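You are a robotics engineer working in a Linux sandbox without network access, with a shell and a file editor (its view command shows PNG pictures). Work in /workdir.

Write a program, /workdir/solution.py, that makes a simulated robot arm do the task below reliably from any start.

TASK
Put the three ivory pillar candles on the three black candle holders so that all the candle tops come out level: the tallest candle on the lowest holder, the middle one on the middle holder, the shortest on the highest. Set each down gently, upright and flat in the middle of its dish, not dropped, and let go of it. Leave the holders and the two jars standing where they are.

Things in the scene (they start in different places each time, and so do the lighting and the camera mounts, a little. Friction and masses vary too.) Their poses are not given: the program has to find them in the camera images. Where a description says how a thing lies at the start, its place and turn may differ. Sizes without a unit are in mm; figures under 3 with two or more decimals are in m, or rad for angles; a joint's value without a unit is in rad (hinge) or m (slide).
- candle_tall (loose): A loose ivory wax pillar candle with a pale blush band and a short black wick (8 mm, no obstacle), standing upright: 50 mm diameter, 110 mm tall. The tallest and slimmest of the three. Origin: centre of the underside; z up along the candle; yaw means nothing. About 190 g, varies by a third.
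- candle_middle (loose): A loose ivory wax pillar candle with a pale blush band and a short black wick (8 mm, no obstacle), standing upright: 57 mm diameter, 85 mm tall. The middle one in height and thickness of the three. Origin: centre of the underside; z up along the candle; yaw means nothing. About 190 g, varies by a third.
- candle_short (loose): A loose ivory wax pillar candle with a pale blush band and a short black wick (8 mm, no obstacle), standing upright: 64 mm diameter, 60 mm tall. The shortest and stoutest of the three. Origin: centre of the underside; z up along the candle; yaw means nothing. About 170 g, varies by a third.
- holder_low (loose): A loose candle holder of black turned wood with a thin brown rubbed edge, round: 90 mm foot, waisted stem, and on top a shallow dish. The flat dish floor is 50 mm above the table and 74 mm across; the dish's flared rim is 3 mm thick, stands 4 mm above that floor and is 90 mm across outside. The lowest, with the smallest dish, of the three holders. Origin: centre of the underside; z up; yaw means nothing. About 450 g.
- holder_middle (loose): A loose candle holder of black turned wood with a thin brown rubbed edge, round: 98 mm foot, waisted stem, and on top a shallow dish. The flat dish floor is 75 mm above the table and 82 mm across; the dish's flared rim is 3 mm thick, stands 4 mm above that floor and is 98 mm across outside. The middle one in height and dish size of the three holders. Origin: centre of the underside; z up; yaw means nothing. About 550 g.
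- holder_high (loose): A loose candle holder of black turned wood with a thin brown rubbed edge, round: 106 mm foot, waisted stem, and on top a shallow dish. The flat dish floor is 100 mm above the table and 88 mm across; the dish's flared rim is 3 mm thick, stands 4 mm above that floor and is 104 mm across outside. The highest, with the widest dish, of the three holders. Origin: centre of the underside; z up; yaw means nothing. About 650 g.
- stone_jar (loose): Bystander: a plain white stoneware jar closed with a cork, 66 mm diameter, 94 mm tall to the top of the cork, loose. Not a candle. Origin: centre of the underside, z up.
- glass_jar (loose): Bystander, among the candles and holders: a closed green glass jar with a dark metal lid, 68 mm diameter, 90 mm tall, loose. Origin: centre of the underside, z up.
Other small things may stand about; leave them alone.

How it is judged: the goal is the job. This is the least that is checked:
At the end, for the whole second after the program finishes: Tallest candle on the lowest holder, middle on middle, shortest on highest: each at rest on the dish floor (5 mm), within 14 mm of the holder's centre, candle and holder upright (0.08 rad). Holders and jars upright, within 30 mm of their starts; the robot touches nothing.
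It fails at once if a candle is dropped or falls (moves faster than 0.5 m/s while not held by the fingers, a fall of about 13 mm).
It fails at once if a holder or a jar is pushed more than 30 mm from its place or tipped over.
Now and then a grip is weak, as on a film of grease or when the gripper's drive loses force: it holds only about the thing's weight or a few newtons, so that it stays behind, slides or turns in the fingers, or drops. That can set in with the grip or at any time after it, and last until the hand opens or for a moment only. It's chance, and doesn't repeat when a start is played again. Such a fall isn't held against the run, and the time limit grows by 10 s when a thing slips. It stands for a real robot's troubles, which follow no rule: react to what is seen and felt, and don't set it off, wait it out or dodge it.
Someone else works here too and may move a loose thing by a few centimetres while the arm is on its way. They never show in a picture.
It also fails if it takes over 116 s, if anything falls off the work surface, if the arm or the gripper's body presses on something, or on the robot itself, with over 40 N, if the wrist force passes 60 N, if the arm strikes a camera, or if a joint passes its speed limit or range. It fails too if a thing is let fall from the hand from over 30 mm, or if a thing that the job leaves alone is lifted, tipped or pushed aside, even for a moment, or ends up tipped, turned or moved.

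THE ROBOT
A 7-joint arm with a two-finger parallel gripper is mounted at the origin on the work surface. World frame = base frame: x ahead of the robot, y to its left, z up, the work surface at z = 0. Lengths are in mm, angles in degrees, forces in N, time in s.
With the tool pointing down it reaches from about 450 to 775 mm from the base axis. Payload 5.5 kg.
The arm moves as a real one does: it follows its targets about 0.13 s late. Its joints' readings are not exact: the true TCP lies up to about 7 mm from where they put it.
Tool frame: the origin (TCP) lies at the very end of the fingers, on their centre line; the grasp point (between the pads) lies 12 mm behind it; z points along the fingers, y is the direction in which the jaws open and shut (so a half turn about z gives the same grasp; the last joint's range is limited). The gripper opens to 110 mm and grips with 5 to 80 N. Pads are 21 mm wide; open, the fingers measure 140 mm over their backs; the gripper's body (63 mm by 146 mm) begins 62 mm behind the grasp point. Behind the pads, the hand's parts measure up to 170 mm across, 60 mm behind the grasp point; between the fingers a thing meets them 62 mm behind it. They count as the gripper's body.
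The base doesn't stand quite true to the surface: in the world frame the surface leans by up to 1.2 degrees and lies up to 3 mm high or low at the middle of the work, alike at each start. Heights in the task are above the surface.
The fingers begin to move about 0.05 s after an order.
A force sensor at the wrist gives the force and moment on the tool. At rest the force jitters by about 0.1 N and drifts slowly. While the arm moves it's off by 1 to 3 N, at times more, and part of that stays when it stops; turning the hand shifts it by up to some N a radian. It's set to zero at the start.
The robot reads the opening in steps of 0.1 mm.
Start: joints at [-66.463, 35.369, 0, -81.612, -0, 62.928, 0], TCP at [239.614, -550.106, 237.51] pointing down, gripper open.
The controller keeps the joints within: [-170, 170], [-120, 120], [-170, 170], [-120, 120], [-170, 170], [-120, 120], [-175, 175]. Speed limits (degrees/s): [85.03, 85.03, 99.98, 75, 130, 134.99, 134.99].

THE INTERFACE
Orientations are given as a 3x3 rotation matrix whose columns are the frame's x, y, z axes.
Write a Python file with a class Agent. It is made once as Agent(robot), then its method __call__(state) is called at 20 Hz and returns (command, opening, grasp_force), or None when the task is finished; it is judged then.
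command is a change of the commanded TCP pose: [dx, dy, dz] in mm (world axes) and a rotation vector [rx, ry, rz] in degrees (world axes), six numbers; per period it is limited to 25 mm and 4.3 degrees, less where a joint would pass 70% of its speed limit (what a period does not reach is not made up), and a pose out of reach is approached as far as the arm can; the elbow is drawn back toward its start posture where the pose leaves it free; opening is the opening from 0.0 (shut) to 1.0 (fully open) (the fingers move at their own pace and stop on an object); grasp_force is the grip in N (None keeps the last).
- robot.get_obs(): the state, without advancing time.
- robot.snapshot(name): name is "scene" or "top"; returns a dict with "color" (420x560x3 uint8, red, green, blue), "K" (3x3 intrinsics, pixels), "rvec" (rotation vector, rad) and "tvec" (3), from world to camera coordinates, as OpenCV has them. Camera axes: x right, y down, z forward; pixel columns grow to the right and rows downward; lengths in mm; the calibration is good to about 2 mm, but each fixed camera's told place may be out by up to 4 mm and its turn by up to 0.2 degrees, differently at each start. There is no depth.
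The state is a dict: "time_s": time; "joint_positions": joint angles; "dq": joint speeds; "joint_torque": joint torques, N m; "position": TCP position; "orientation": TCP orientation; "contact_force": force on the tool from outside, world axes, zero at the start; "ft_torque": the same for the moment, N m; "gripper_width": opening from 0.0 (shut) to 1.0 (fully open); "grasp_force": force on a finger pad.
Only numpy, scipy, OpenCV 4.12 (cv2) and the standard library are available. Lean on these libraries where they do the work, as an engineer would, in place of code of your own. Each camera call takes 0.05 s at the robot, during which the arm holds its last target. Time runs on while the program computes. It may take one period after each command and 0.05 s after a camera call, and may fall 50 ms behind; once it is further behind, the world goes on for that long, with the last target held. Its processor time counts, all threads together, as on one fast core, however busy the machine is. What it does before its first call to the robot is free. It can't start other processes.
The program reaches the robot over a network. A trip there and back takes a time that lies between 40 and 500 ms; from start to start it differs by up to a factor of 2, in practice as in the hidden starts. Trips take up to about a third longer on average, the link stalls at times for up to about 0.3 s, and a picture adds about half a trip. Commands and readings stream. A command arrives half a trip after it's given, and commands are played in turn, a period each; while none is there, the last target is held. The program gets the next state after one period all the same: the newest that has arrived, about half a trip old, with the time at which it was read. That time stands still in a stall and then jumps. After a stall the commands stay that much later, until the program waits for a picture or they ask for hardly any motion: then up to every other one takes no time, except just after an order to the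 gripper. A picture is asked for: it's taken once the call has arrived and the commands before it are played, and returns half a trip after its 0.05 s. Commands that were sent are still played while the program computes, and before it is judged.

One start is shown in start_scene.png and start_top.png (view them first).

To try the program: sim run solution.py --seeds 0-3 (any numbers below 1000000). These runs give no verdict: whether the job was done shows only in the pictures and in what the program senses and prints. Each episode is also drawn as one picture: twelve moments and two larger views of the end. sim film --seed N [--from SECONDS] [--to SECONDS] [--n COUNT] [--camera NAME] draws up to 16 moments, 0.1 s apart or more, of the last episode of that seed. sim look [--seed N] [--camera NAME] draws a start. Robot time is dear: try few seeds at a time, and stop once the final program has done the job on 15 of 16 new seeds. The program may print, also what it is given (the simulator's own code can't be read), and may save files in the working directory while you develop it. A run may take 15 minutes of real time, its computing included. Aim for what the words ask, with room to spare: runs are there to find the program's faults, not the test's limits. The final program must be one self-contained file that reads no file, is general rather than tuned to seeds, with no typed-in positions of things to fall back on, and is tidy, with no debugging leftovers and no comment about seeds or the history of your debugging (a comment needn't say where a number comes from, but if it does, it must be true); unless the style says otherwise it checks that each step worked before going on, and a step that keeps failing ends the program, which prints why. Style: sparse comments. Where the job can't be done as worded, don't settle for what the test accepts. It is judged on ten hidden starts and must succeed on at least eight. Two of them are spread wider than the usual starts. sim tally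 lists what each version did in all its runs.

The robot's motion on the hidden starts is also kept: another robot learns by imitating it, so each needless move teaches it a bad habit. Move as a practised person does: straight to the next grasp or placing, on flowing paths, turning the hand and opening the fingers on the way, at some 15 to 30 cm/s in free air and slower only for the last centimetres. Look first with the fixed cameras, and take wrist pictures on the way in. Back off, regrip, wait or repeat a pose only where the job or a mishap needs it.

View /workdir/start_scene.png

View /workdir/start_top.png

```bash
cd /workdir; ls -la; sim --help; sim run --help; sim look --help; sim film --help; nproc; python3 -V
```

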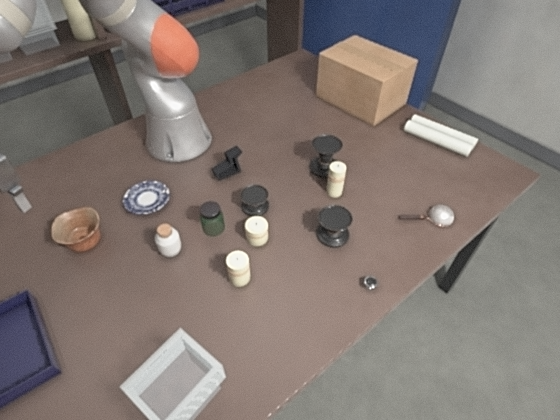

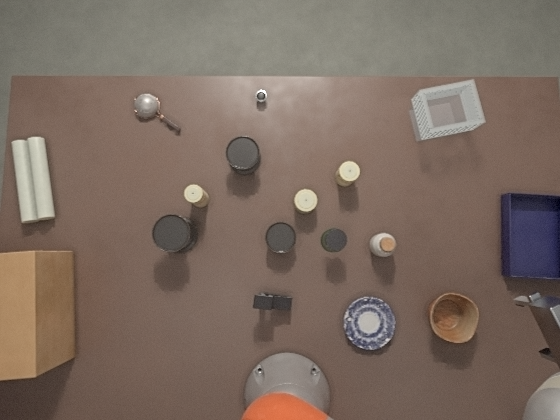

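```text
total 636
drwxr-xr-x  3 agent agent   4096 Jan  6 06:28 .
drwxr-xr-x 23 root  root    4096 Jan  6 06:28 ..
drwxr-xr-x  2 agent agent   4096 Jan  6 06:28 pics
-rw-r--r--  1 agent agent 339906 Jan  1  1970 start_scene.png
-rw-r--r--  1 agent agent 295032 Jan  1  1970 start_top.png
usage: sim [-h] {run,look,film,tally} ...

positional arguments:
  {run,look,film,tally}

options:
  -h, --help            show this help message and exit
usage: sim run [-h] [--seeds SEEDS] [--film] program

positional arguments:
  program

options:
  -h, --help     show this help message and exit
  --seeds SEEDS
  --film
usage: sim look [-h] [--seed SEED] [--camera CAMERA]

options:
  -h, --help       show this help message and exit
  --seed SEED
  --camera CAMERA
usage: sim film [-h] [--seed SEED] [--from START] [--to STOP] [--n N]
                [--camera CAMERA]

options:
  -h, --help       show this help message and exit
  --seed SEED
  --from START
  --to STOP
  --n N
  --camera CAMERA
4
Python 3.13.15
```

```bash
cd /workdir; cat > probe.py <<'E'
import numpy as np, pickle, time
class Agent:
    def __init__(s, robot):
        s.r=robot
    def __call__(s, st):
        print(st)
        d={n:s.r.snapshot(n) for n in("scene","top")}
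        print(s.r.get_obs()['time_s'])
        for n in d: print(n,{k:v for k,v in d[n].items() if k!='color'})
        import glob
        pickle.dump(d,open('/workdir/snap_%d.pkl'%len(glob.glob('/workdir/snap_*.pkl')),'wb'))
        return None
E
sim run probe.py --seeds 0; sim look --seed 1; sim look --seed 1 --camera top; ls -la . pics; sim tally
```

```text
seed 0: ran (1.56 s)
  peaks (forces smoothed over 0.04 s; joint_speed as a share of its limit): {'wrist_N': 0.04, 'joint_speed': 0.0}
  printed:
    {'time_s': 0.0, 'joint_positions': array([-6.64632730e+01,  3.53685992e+01,  3.20064345e-04, -8.16120256e+01,
            1.20377274e-06,  6.29273859e+01,  3.18437842e-04]), 'dq': array([-0.06549668, -0.01634618, -0.05431737,  0.02176716,  0.01884892,
            0.09447647,  0.00688005]), 'joint_torque': array([-1.97951473e-01, -5.99185346e+01, -5.98511072e-01,  2.49031532e+01,
           -6.71359933e-01, -4.96049829e-02,  1.36523053e-02]), 'position': array([ 239.61678794, -550.10844847,  237.51165865]), 'orientation': array([[-3.99335381e-01,  9.16804689e-01,  6.44129293e-04],
           [ 9.16803510e-01,  3.99335901e-01, -1.47064074e-03],
           [-1.60551427e-03,  3.26111717e-06, -9.99998711e-01]]), 'contact_force': array([0., 0., 0.]), 'ft_torque': array([-0.00220638, -0.00142717, -0.00331875]), 'grasp_force': 0.0, 'gripper_width': 1.0002805429864254}
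    0.2333
    scene {'K': array([[390.61406616,   0.        , 271.29901875],
           [  0.        , 390.61406616, 211.17799584],
           [  0.        ,   0.        ,   1.        ]]), 'rvec': array([ 2.22526441,  1.0992076 , -0.38968176]), 'tvec': array([-335.99703469, -292.6301152 , 1468.38038643])}
    top {'K': array([[394.69573464,   0.        , 277.11821275],
           [  0.        , 394.69573464, 206.32413126],
           [  0.        ,   0.        ,   1.        ]]), 'rvec': array([ 2.15399214, -2.16765169,  0.1130614 ]), 'tvec': array([   7.10843285,  537.96960357, 1116.67561008])}
1 run
picture: /workdir/pics/look_1.png
picture: /workdir/pics/look_2.png
.:
total 2020
drwxr-xr-x  3 agent agent    4096 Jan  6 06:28 .
drwxr-xr-x 23 root  root     4096 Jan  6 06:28 ..
drwxr-xr-x  2 agent agent    4096 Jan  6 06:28 pics
-rw-r--r--  1 agent agent     436 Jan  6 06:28 probe.py
-rw-r--r--  1 agent agent 1411934 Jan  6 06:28 snap_0.pkl
-rw-r--r--  1 agent agent  339906 Jan  1  1970 start_scene.png
-rw-r--r--  1 agent agent  295032 Jan  1  1970 start_top.png

pics:
total 644
drwxr-xr-x 2 agent agent   4096 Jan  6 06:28 .
drwxr-xr-x 3 agent agent   4096 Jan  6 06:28 ..
-rw-r--r-- 1 agent agent 344820 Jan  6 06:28 look_1.png
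-rw-r--r-- 1 agent agent 302851 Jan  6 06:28 look_2.png
version 1, probe.py: 1 runs, on seeds 0; peak wrist force 0 N, highest fall 0 mm, largest shift of a thing to be left alone 0 mm
The program as it stands hasn't run.
```

```bash
cd /workdir; sed -i '/print(st)/d;/for n in d/d' probe.py; for i in $(seq 1 15); do sim run probe.py --seeds $i | tr '\n' ' '; echo; done; cat > v.py <<'E'
import pickle,cv2,numpy as np
for n in('top','scene'):
  for b in range(2):
    ims=[pickle.load(open(f'snap_{i}.pkl','rb'))[n]['color'][...,::-1] for i in range(b*8,b*8+8)]
    ims.append(ims[0]*0)
    cv2.imwrite(f'm_{n}{b}.png',np.vstack([np.hstack(ims[i*3:i*3+3]) for i in range(3)]))
for i in range(16):
  d=pickle.load(open(f'snap_{i}.pkl','rb'))
  print(i,[(np.round(-cv2.Rodrigues(d[n]['rvec'])[0].T@d[n]['tvec']),np.round(d[n]['K'][[0,0,1],[0,2,2]])) for n in d])
E
python3 v.py
```

View /workdir/m_top0.png

View /workdir/m_scene0.png

View /workdir/m_top1.png

View /workdir/m_scene1.png

```text
seed 1: ran (1.62 s)   peaks (forces smoothed over 0.04 s; joint_speed as a share of its limit): {'wrist_N': 0.04, 'joint_speed': 0.0}   printed:     0.2917 1 run 
seed 2: ran (1.65 s)   peaks (forces smoothed over 0.04 s; joint_speed as a share of its limit): {'wrist_N': 0.04, 'joint_speed': 0.0}   printed:     0.325 1 run 
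seed 3: ran (1.56 s)   peaks (forces smoothed over 0.04 s; joint_speed as a share of its limit): {'wrist_N': 0.04, 'joint_speed': 0.0}   printed:     0.2333 1 run 
seed 4: ran (1.61 s)   peaks (forces smoothed over 0.04 s; joint_speed as a share of its limit): {'wrist_N': 0.04, 'joint_speed': 0.0}   printed:     0.275 1 run 
seed 5: ran (1.78 s)   peaks (forces smoothed over 0.04 s; joint_speed as a share of its limit): {'wrist_N': 0.04, 'joint_speed': 0.0}   printed:     0.4583 1 run 
seed 6: ran (1.58 s)   peaks (forces smoothed over 0.04 s; joint_speed as a share of its limit): {'wrist_N': 0.04, 'joint_speed': 0.0}   printed:     0.2667 1 run 
seed 7: ran (1.55 s)   peaks (forces smoothed over 0.04 s; joint_speed as a share of its limit): {'wrist_N': 0.04, 'joint_speed': 0.0}   printed:     0.225 1 run 
seed 8: ran (1.64 s)   peaks (forces smoothed over 0.04 s; joint_speed as a share of its limit): {'wrist_N': 0.04, 'joint_speed': 0.0}   printed:     0.3083 1 run 
seed 9: ran (1.55 s)   peaks (forces smoothed over 0.04 s; joint_speed as a share of its limit): {'wrist_N': 0.04, 'joint_speed': 0.0}   printed:     0.225 1 run 
seed 10: ran (1.53 s)   peaks (forces smoothed over 0.04 s; joint_speed as a share of its limit): {'wrist_N': 0.04, 'joint_speed': 0.0}   printed:     0.2083 1 run 
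seed 11: ran (1.54 s)   peaks (forces smoothed over 0.04 s; joint_speed as a share of its limit): {'wrist_N': 0.04, 'joint_speed': 0.0}   printed:     0.2167 1 run 
seed 12: ran (1.54 s)   peaks (forces smoothed over 0.04 s; joint_speed as a share of its limit): {'wrist_N': 0.04, 'joint_speed': 0.0}   printed:     0.2167 1 run 
seed 13: ran (1.53 s)   peaks (forces smoothed over 0.04 s; joint_speed as a share of its limit): {'wrist_N': 0.04, 'joint_speed': 0.0}   printed:     0.2083 1 run 
seed 14: ran (1.61 s)   peaks (forces smoothed over 0.04 s; joint_speed as a share of its limit): {'wrist_N': 0.04, 'joint_speed': 0.0}   printed:     0.275 1 run 
seed 15: ran (1.53 s)   peaks (forces smoothed over 0.04 s; joint_speed as a share of its limit): {'wrist_N': 0.04, 'joint_speed': 0.0}   printed:     0.2167 1 run 
0 [(array([1126., -454.,  938.]), array([391., 271., 211.])), (array([ 410.,   -4., 1170.]), array([395., 277., 206.]))]
1 [(array([1128., -476.,  901.]), array([391., 271., 211.])), (array([ 395.,    6., 1192.]), array([395., 277., 206.]))]
2 [(array([1146., -450.,  926.]), array([391., 271., 211.])), (array([ 405.,   24., 1196.]), array([395., 277., 206.]))]
3 [(array([1145., -466.,  927.]), array([391., 271., 211.])), (array([ 418.,    7., 1197.]), array([395., 277., 206.]))]
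4 [(array([1143., -440.,  925.]), array([391., 271., 211.])), (array([ 396.,   -7., 1196.]), array([395., 277., 206.]))]
5 [(array([1132., -468.,  924.]), array([391., 271., 211.])), (array([ 404.,   18., 1184.]), array([395., 277., 206.]))]
6 [(array([1128., -462.,  931.]), array([391., 271., 211.])), (array([ 432.,   -8., 1184.]), array([395., 277., 206.]))]
7 [(array([1121., -473.,  900.]), array([391., 271., 211.])), (array([ 393.,   -2., 1176.]), array([395., 277., 206.]))]
8 [(array([1158., -456.,  900.]), array([391., 271., 211.])), (array([ 426.,   16., 1187.]), array([395., 277., 206.]))]
9 [(array([1135., -448.,  912.]), array([391., 271., 211.])), (array([ 404.,    5., 1196.]), array([395., 277., 206.]))]
10 [(array([1130., -451.,  923.]), array([391., 271., 211.])), (array([ 431.,   -2., 1202.]), array([395., 277., 206.]))]
11 [(array([1121., -438.,  925.]), array([391., 271., 211.])), (array([ 402.,   -2., 1202.]), array([395., 277., 206.]))]
12 [(array([1133., -450.,  936.]), array([391., 271., 211.])), (array([ 415.,   13., 1185.]), array([395., 277., 206.]))]
13 [(array([1151., -455.,  928.]), array([391., 271., 211.])), (array([ 429.,    3., 1197.]), array([395., 277., 206.]))]
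14 [(array([1146., -466.,  918.]), array([391., 271., 211.])), (array([ 426.,    4., 1189.]), array([395., 277., 206.]))]
15 [(array([1129., -479.,  911.]), array([391., 271., 211.])), (array([ 401.,   11., 1196.]), array([395., 277., 206.]))]
```

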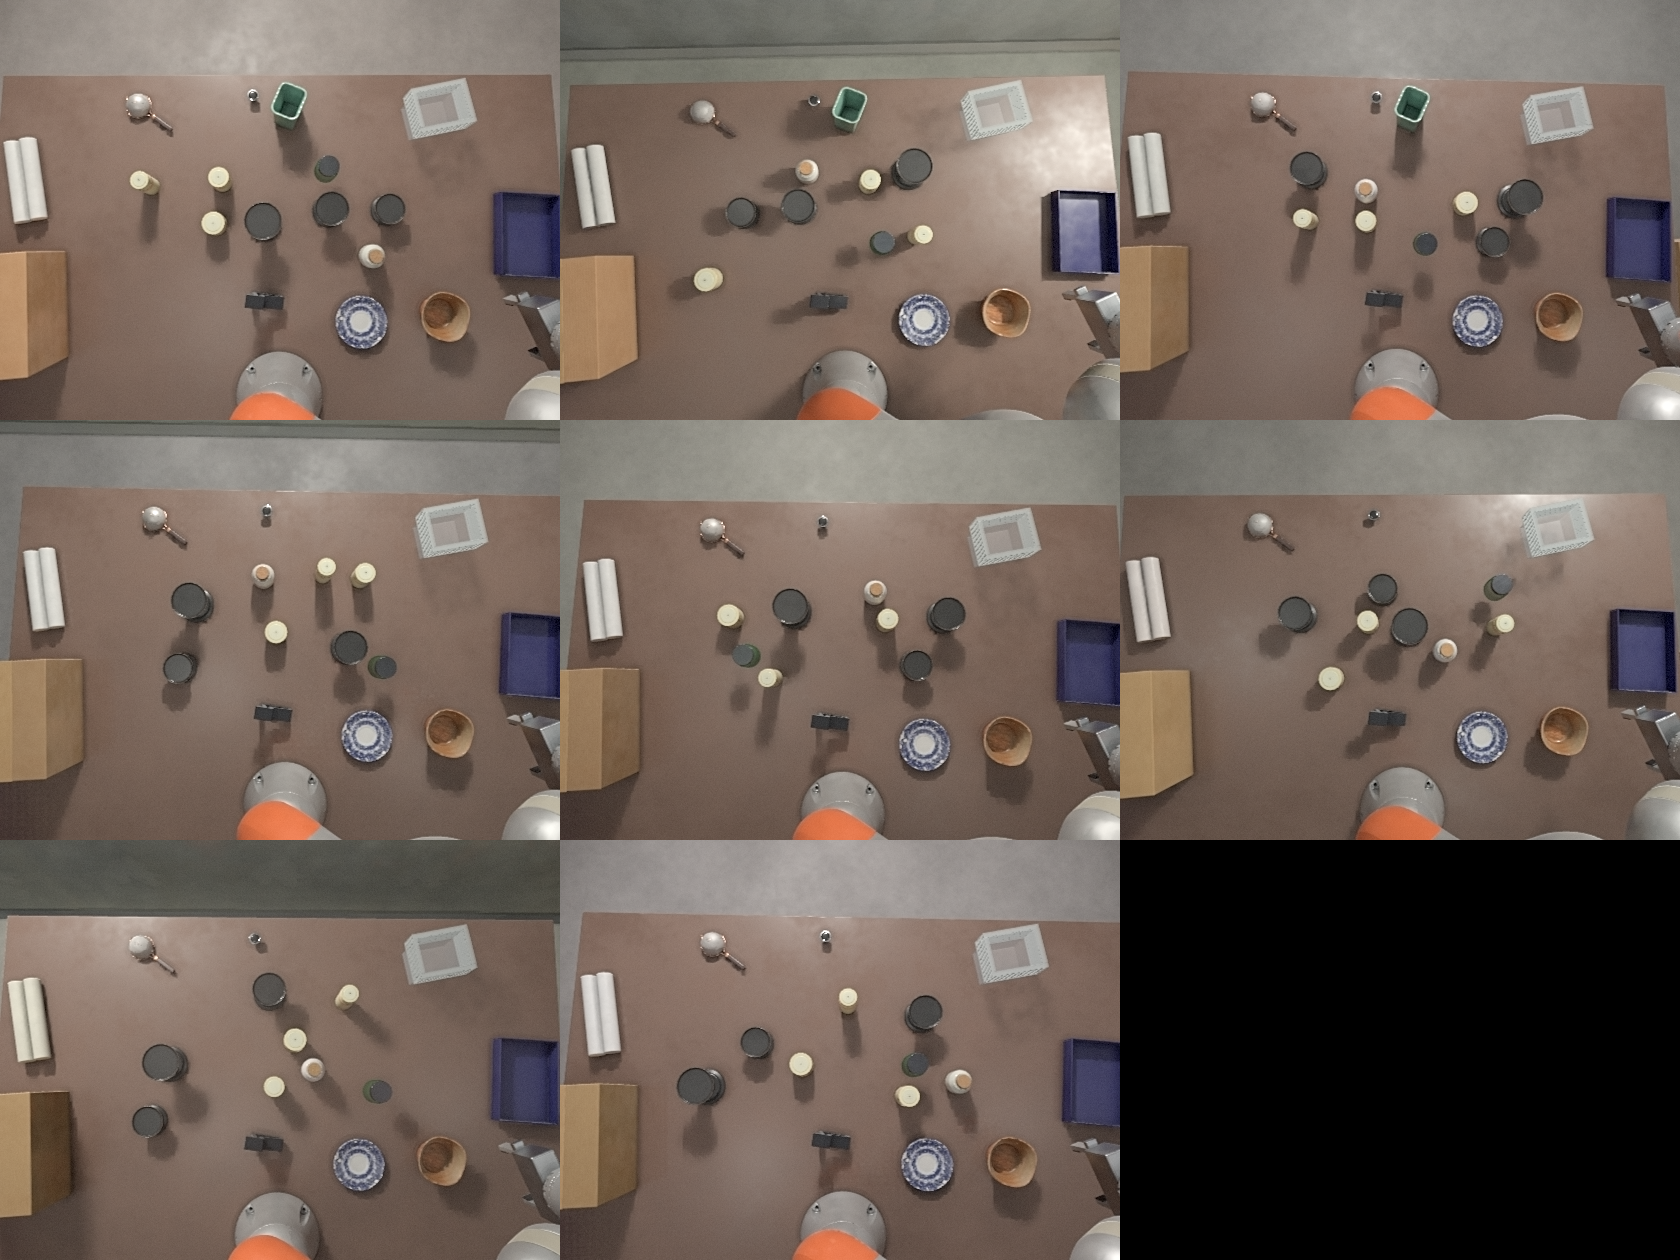

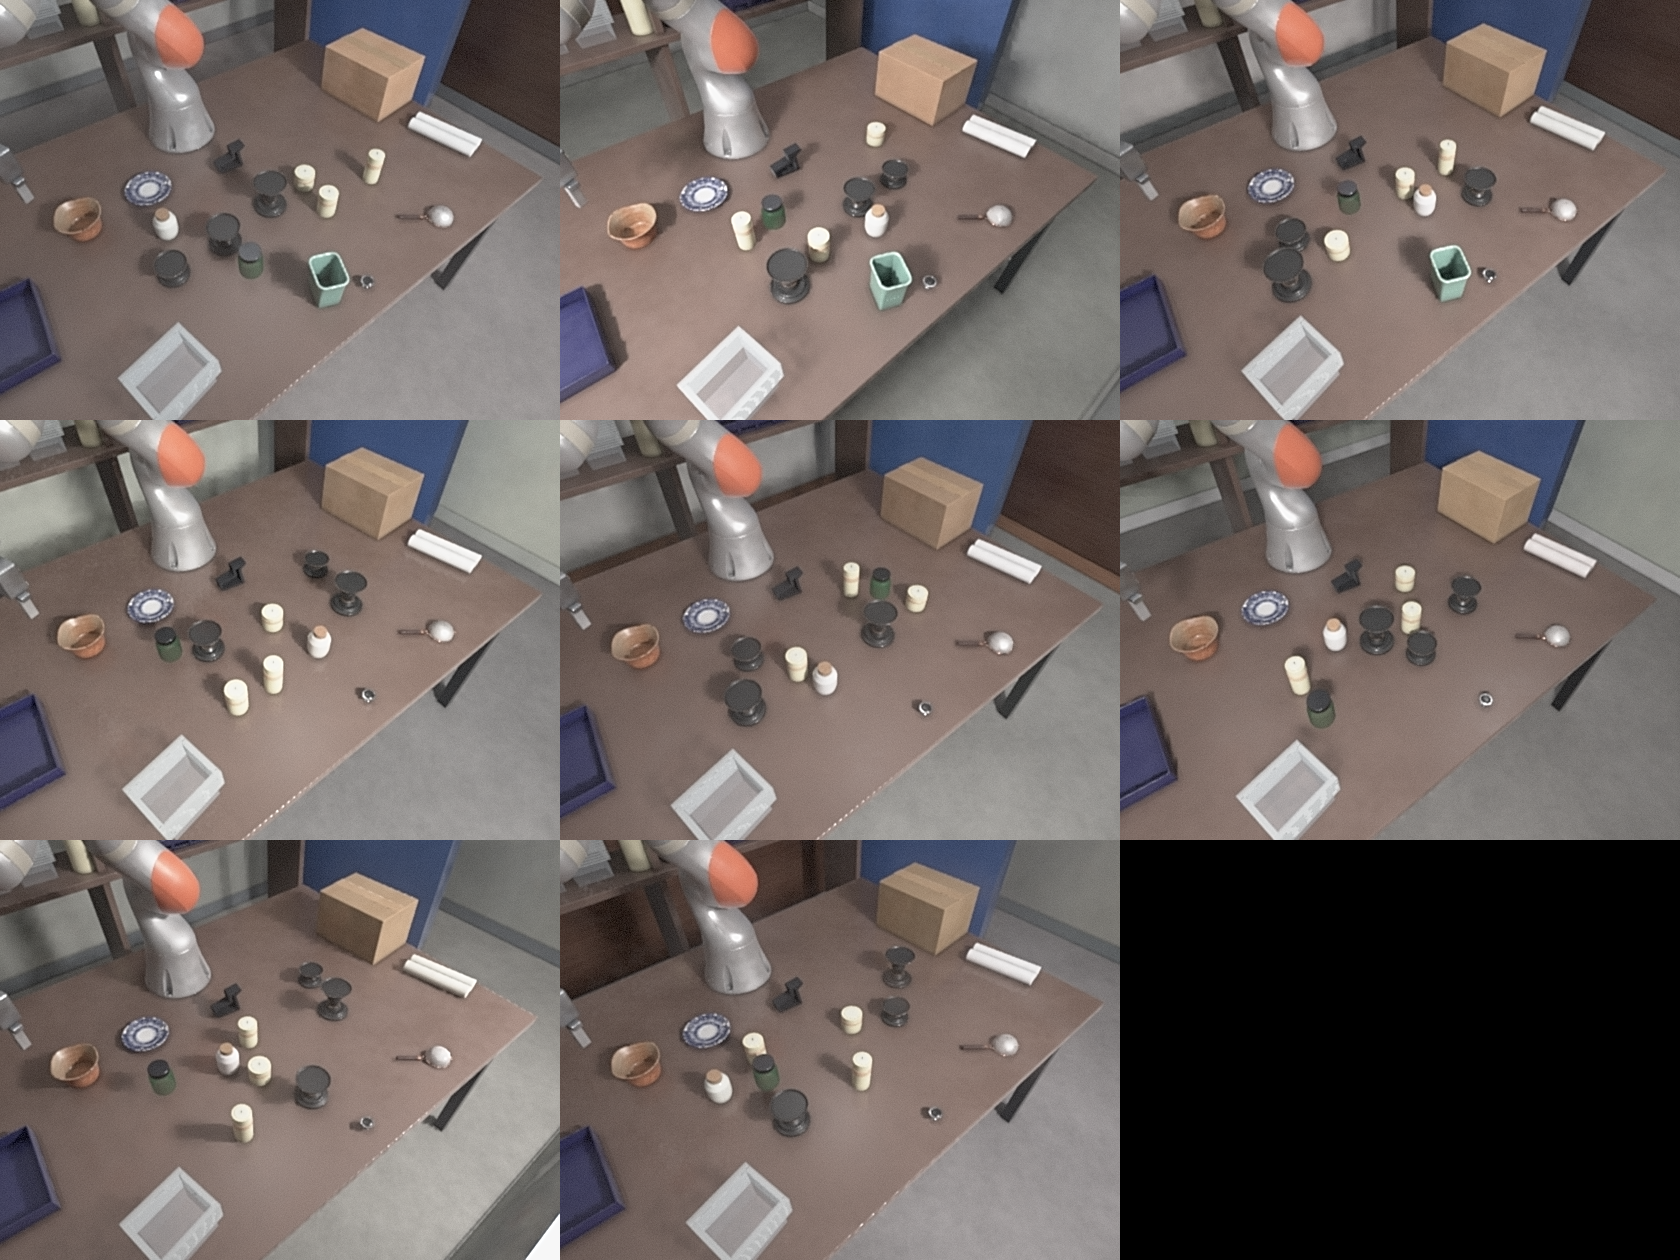

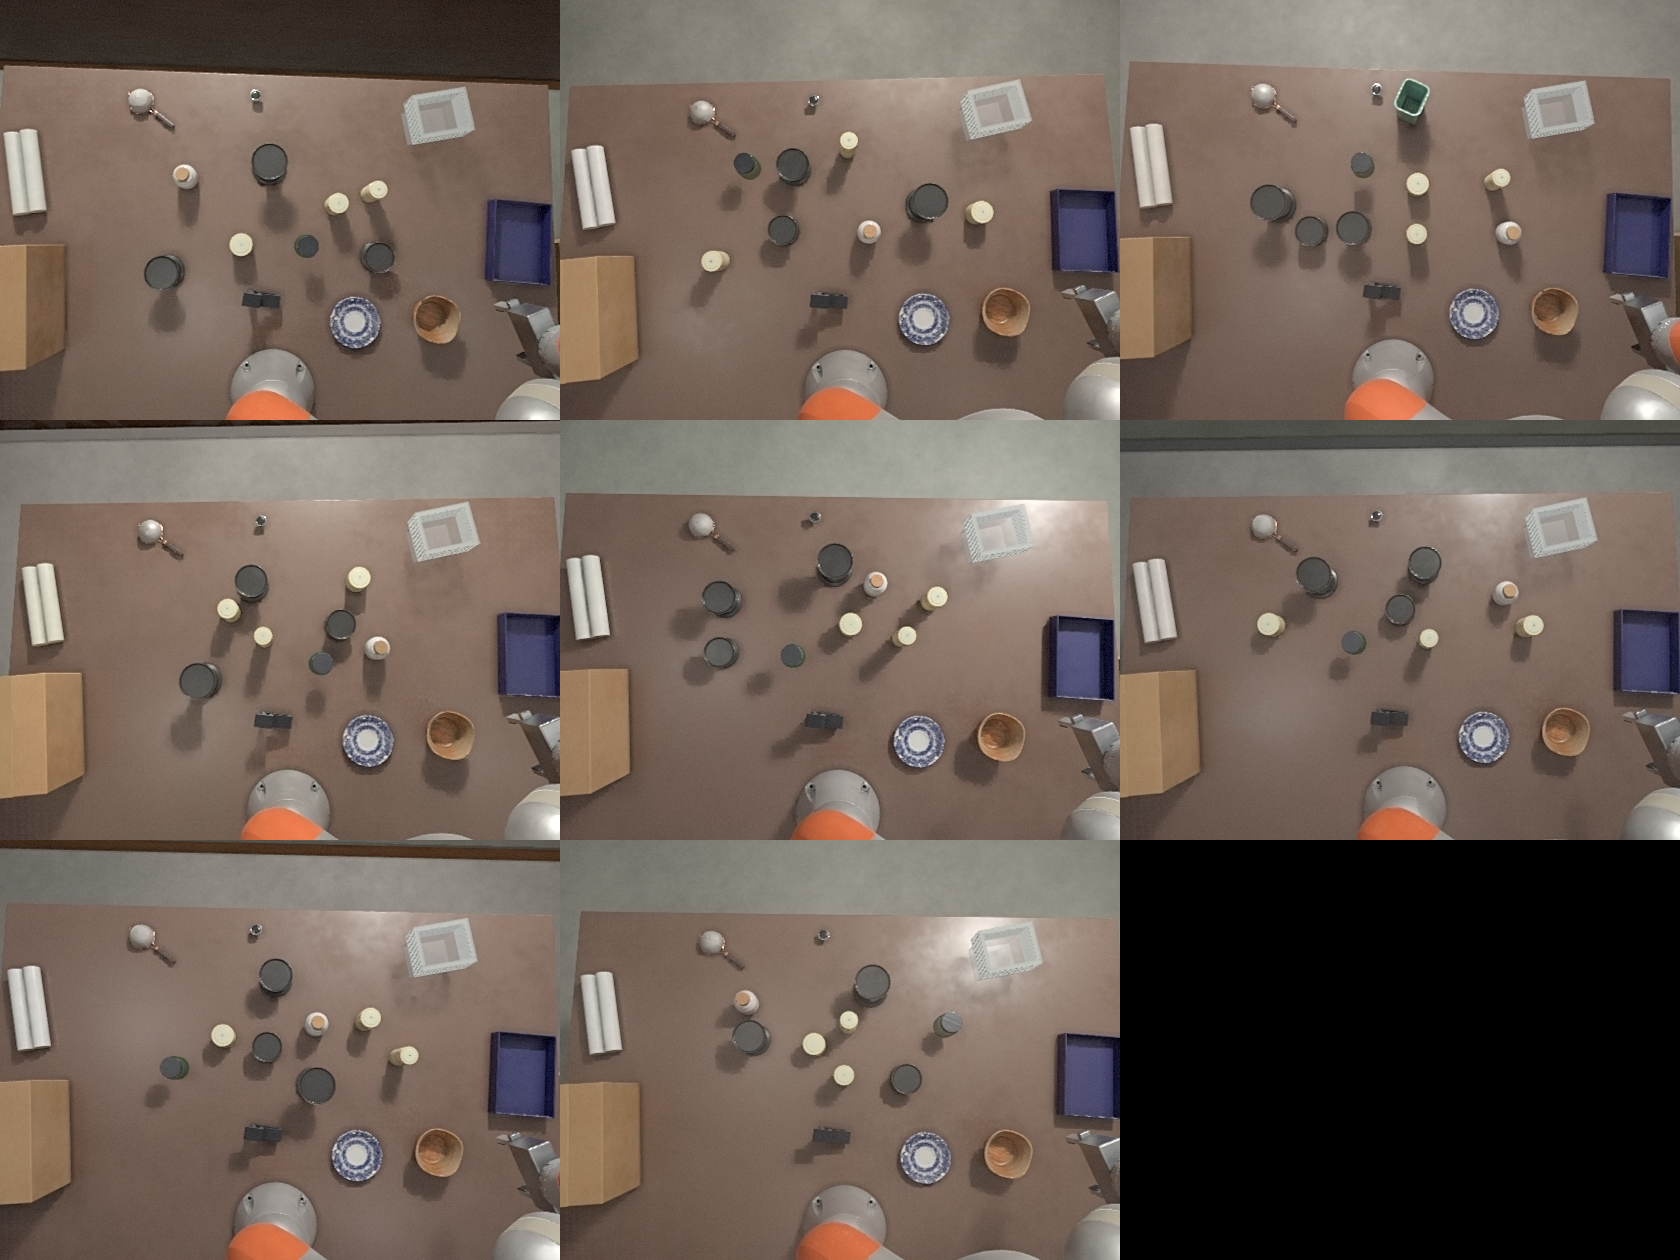

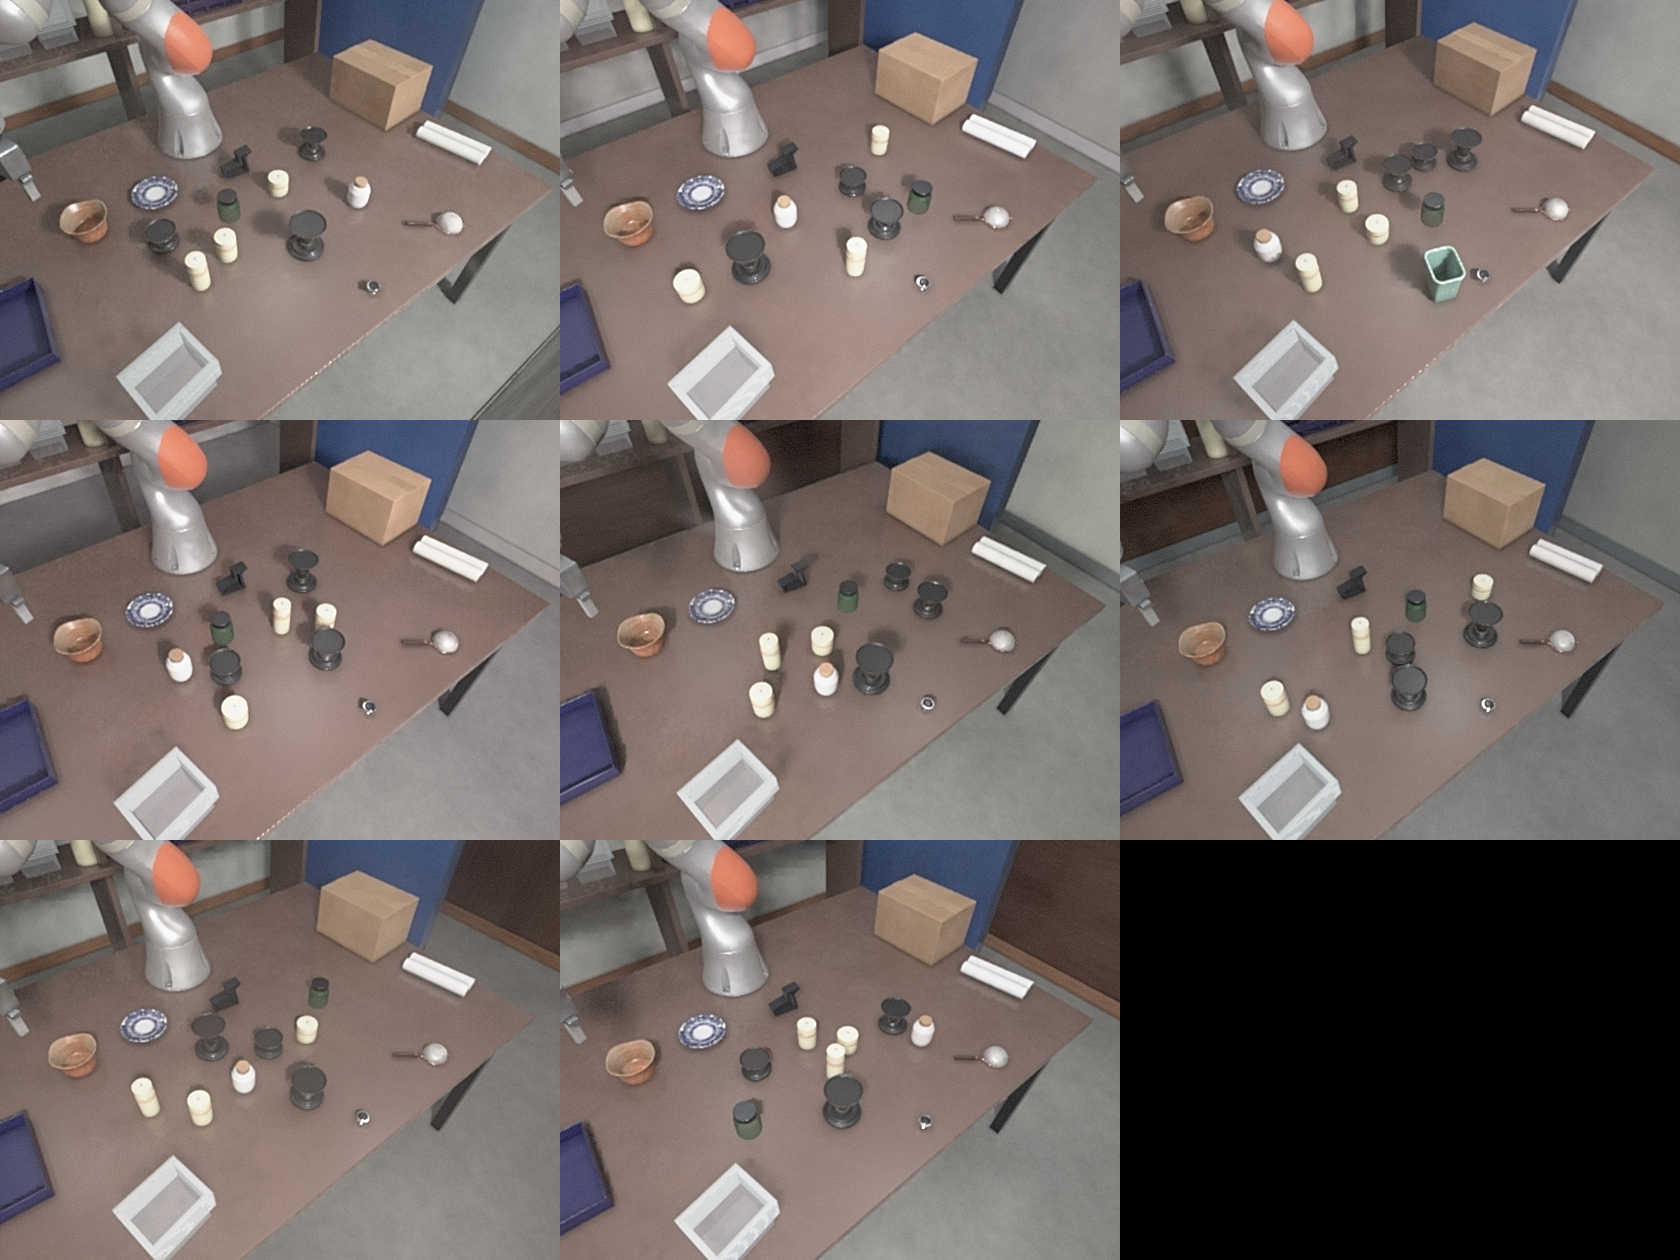

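```bash
cd /workdir; cat > v.py <<'E'
import pickle,cv2,numpy as np
o=[]
for i in (15,1):
  d=pickle.load(open(f'snap_{i}.pkl','rb'))
  o.append(np.hstack([cv2.resize(d['top']['color'][110:300,120:420,::-1],None,fx=3,fy=3,interpolation=cv2.INTER_CUBIC),cv2.resize(d['scene']['color'][125:315,110:410,::-1],None,fx=3,fy=3,interpolation=cv2.INTER_CUBIC)]))
cv2.imwrite('z.png',np.vstack(o))
E
python3 v.py
```

View /workdir/z.png

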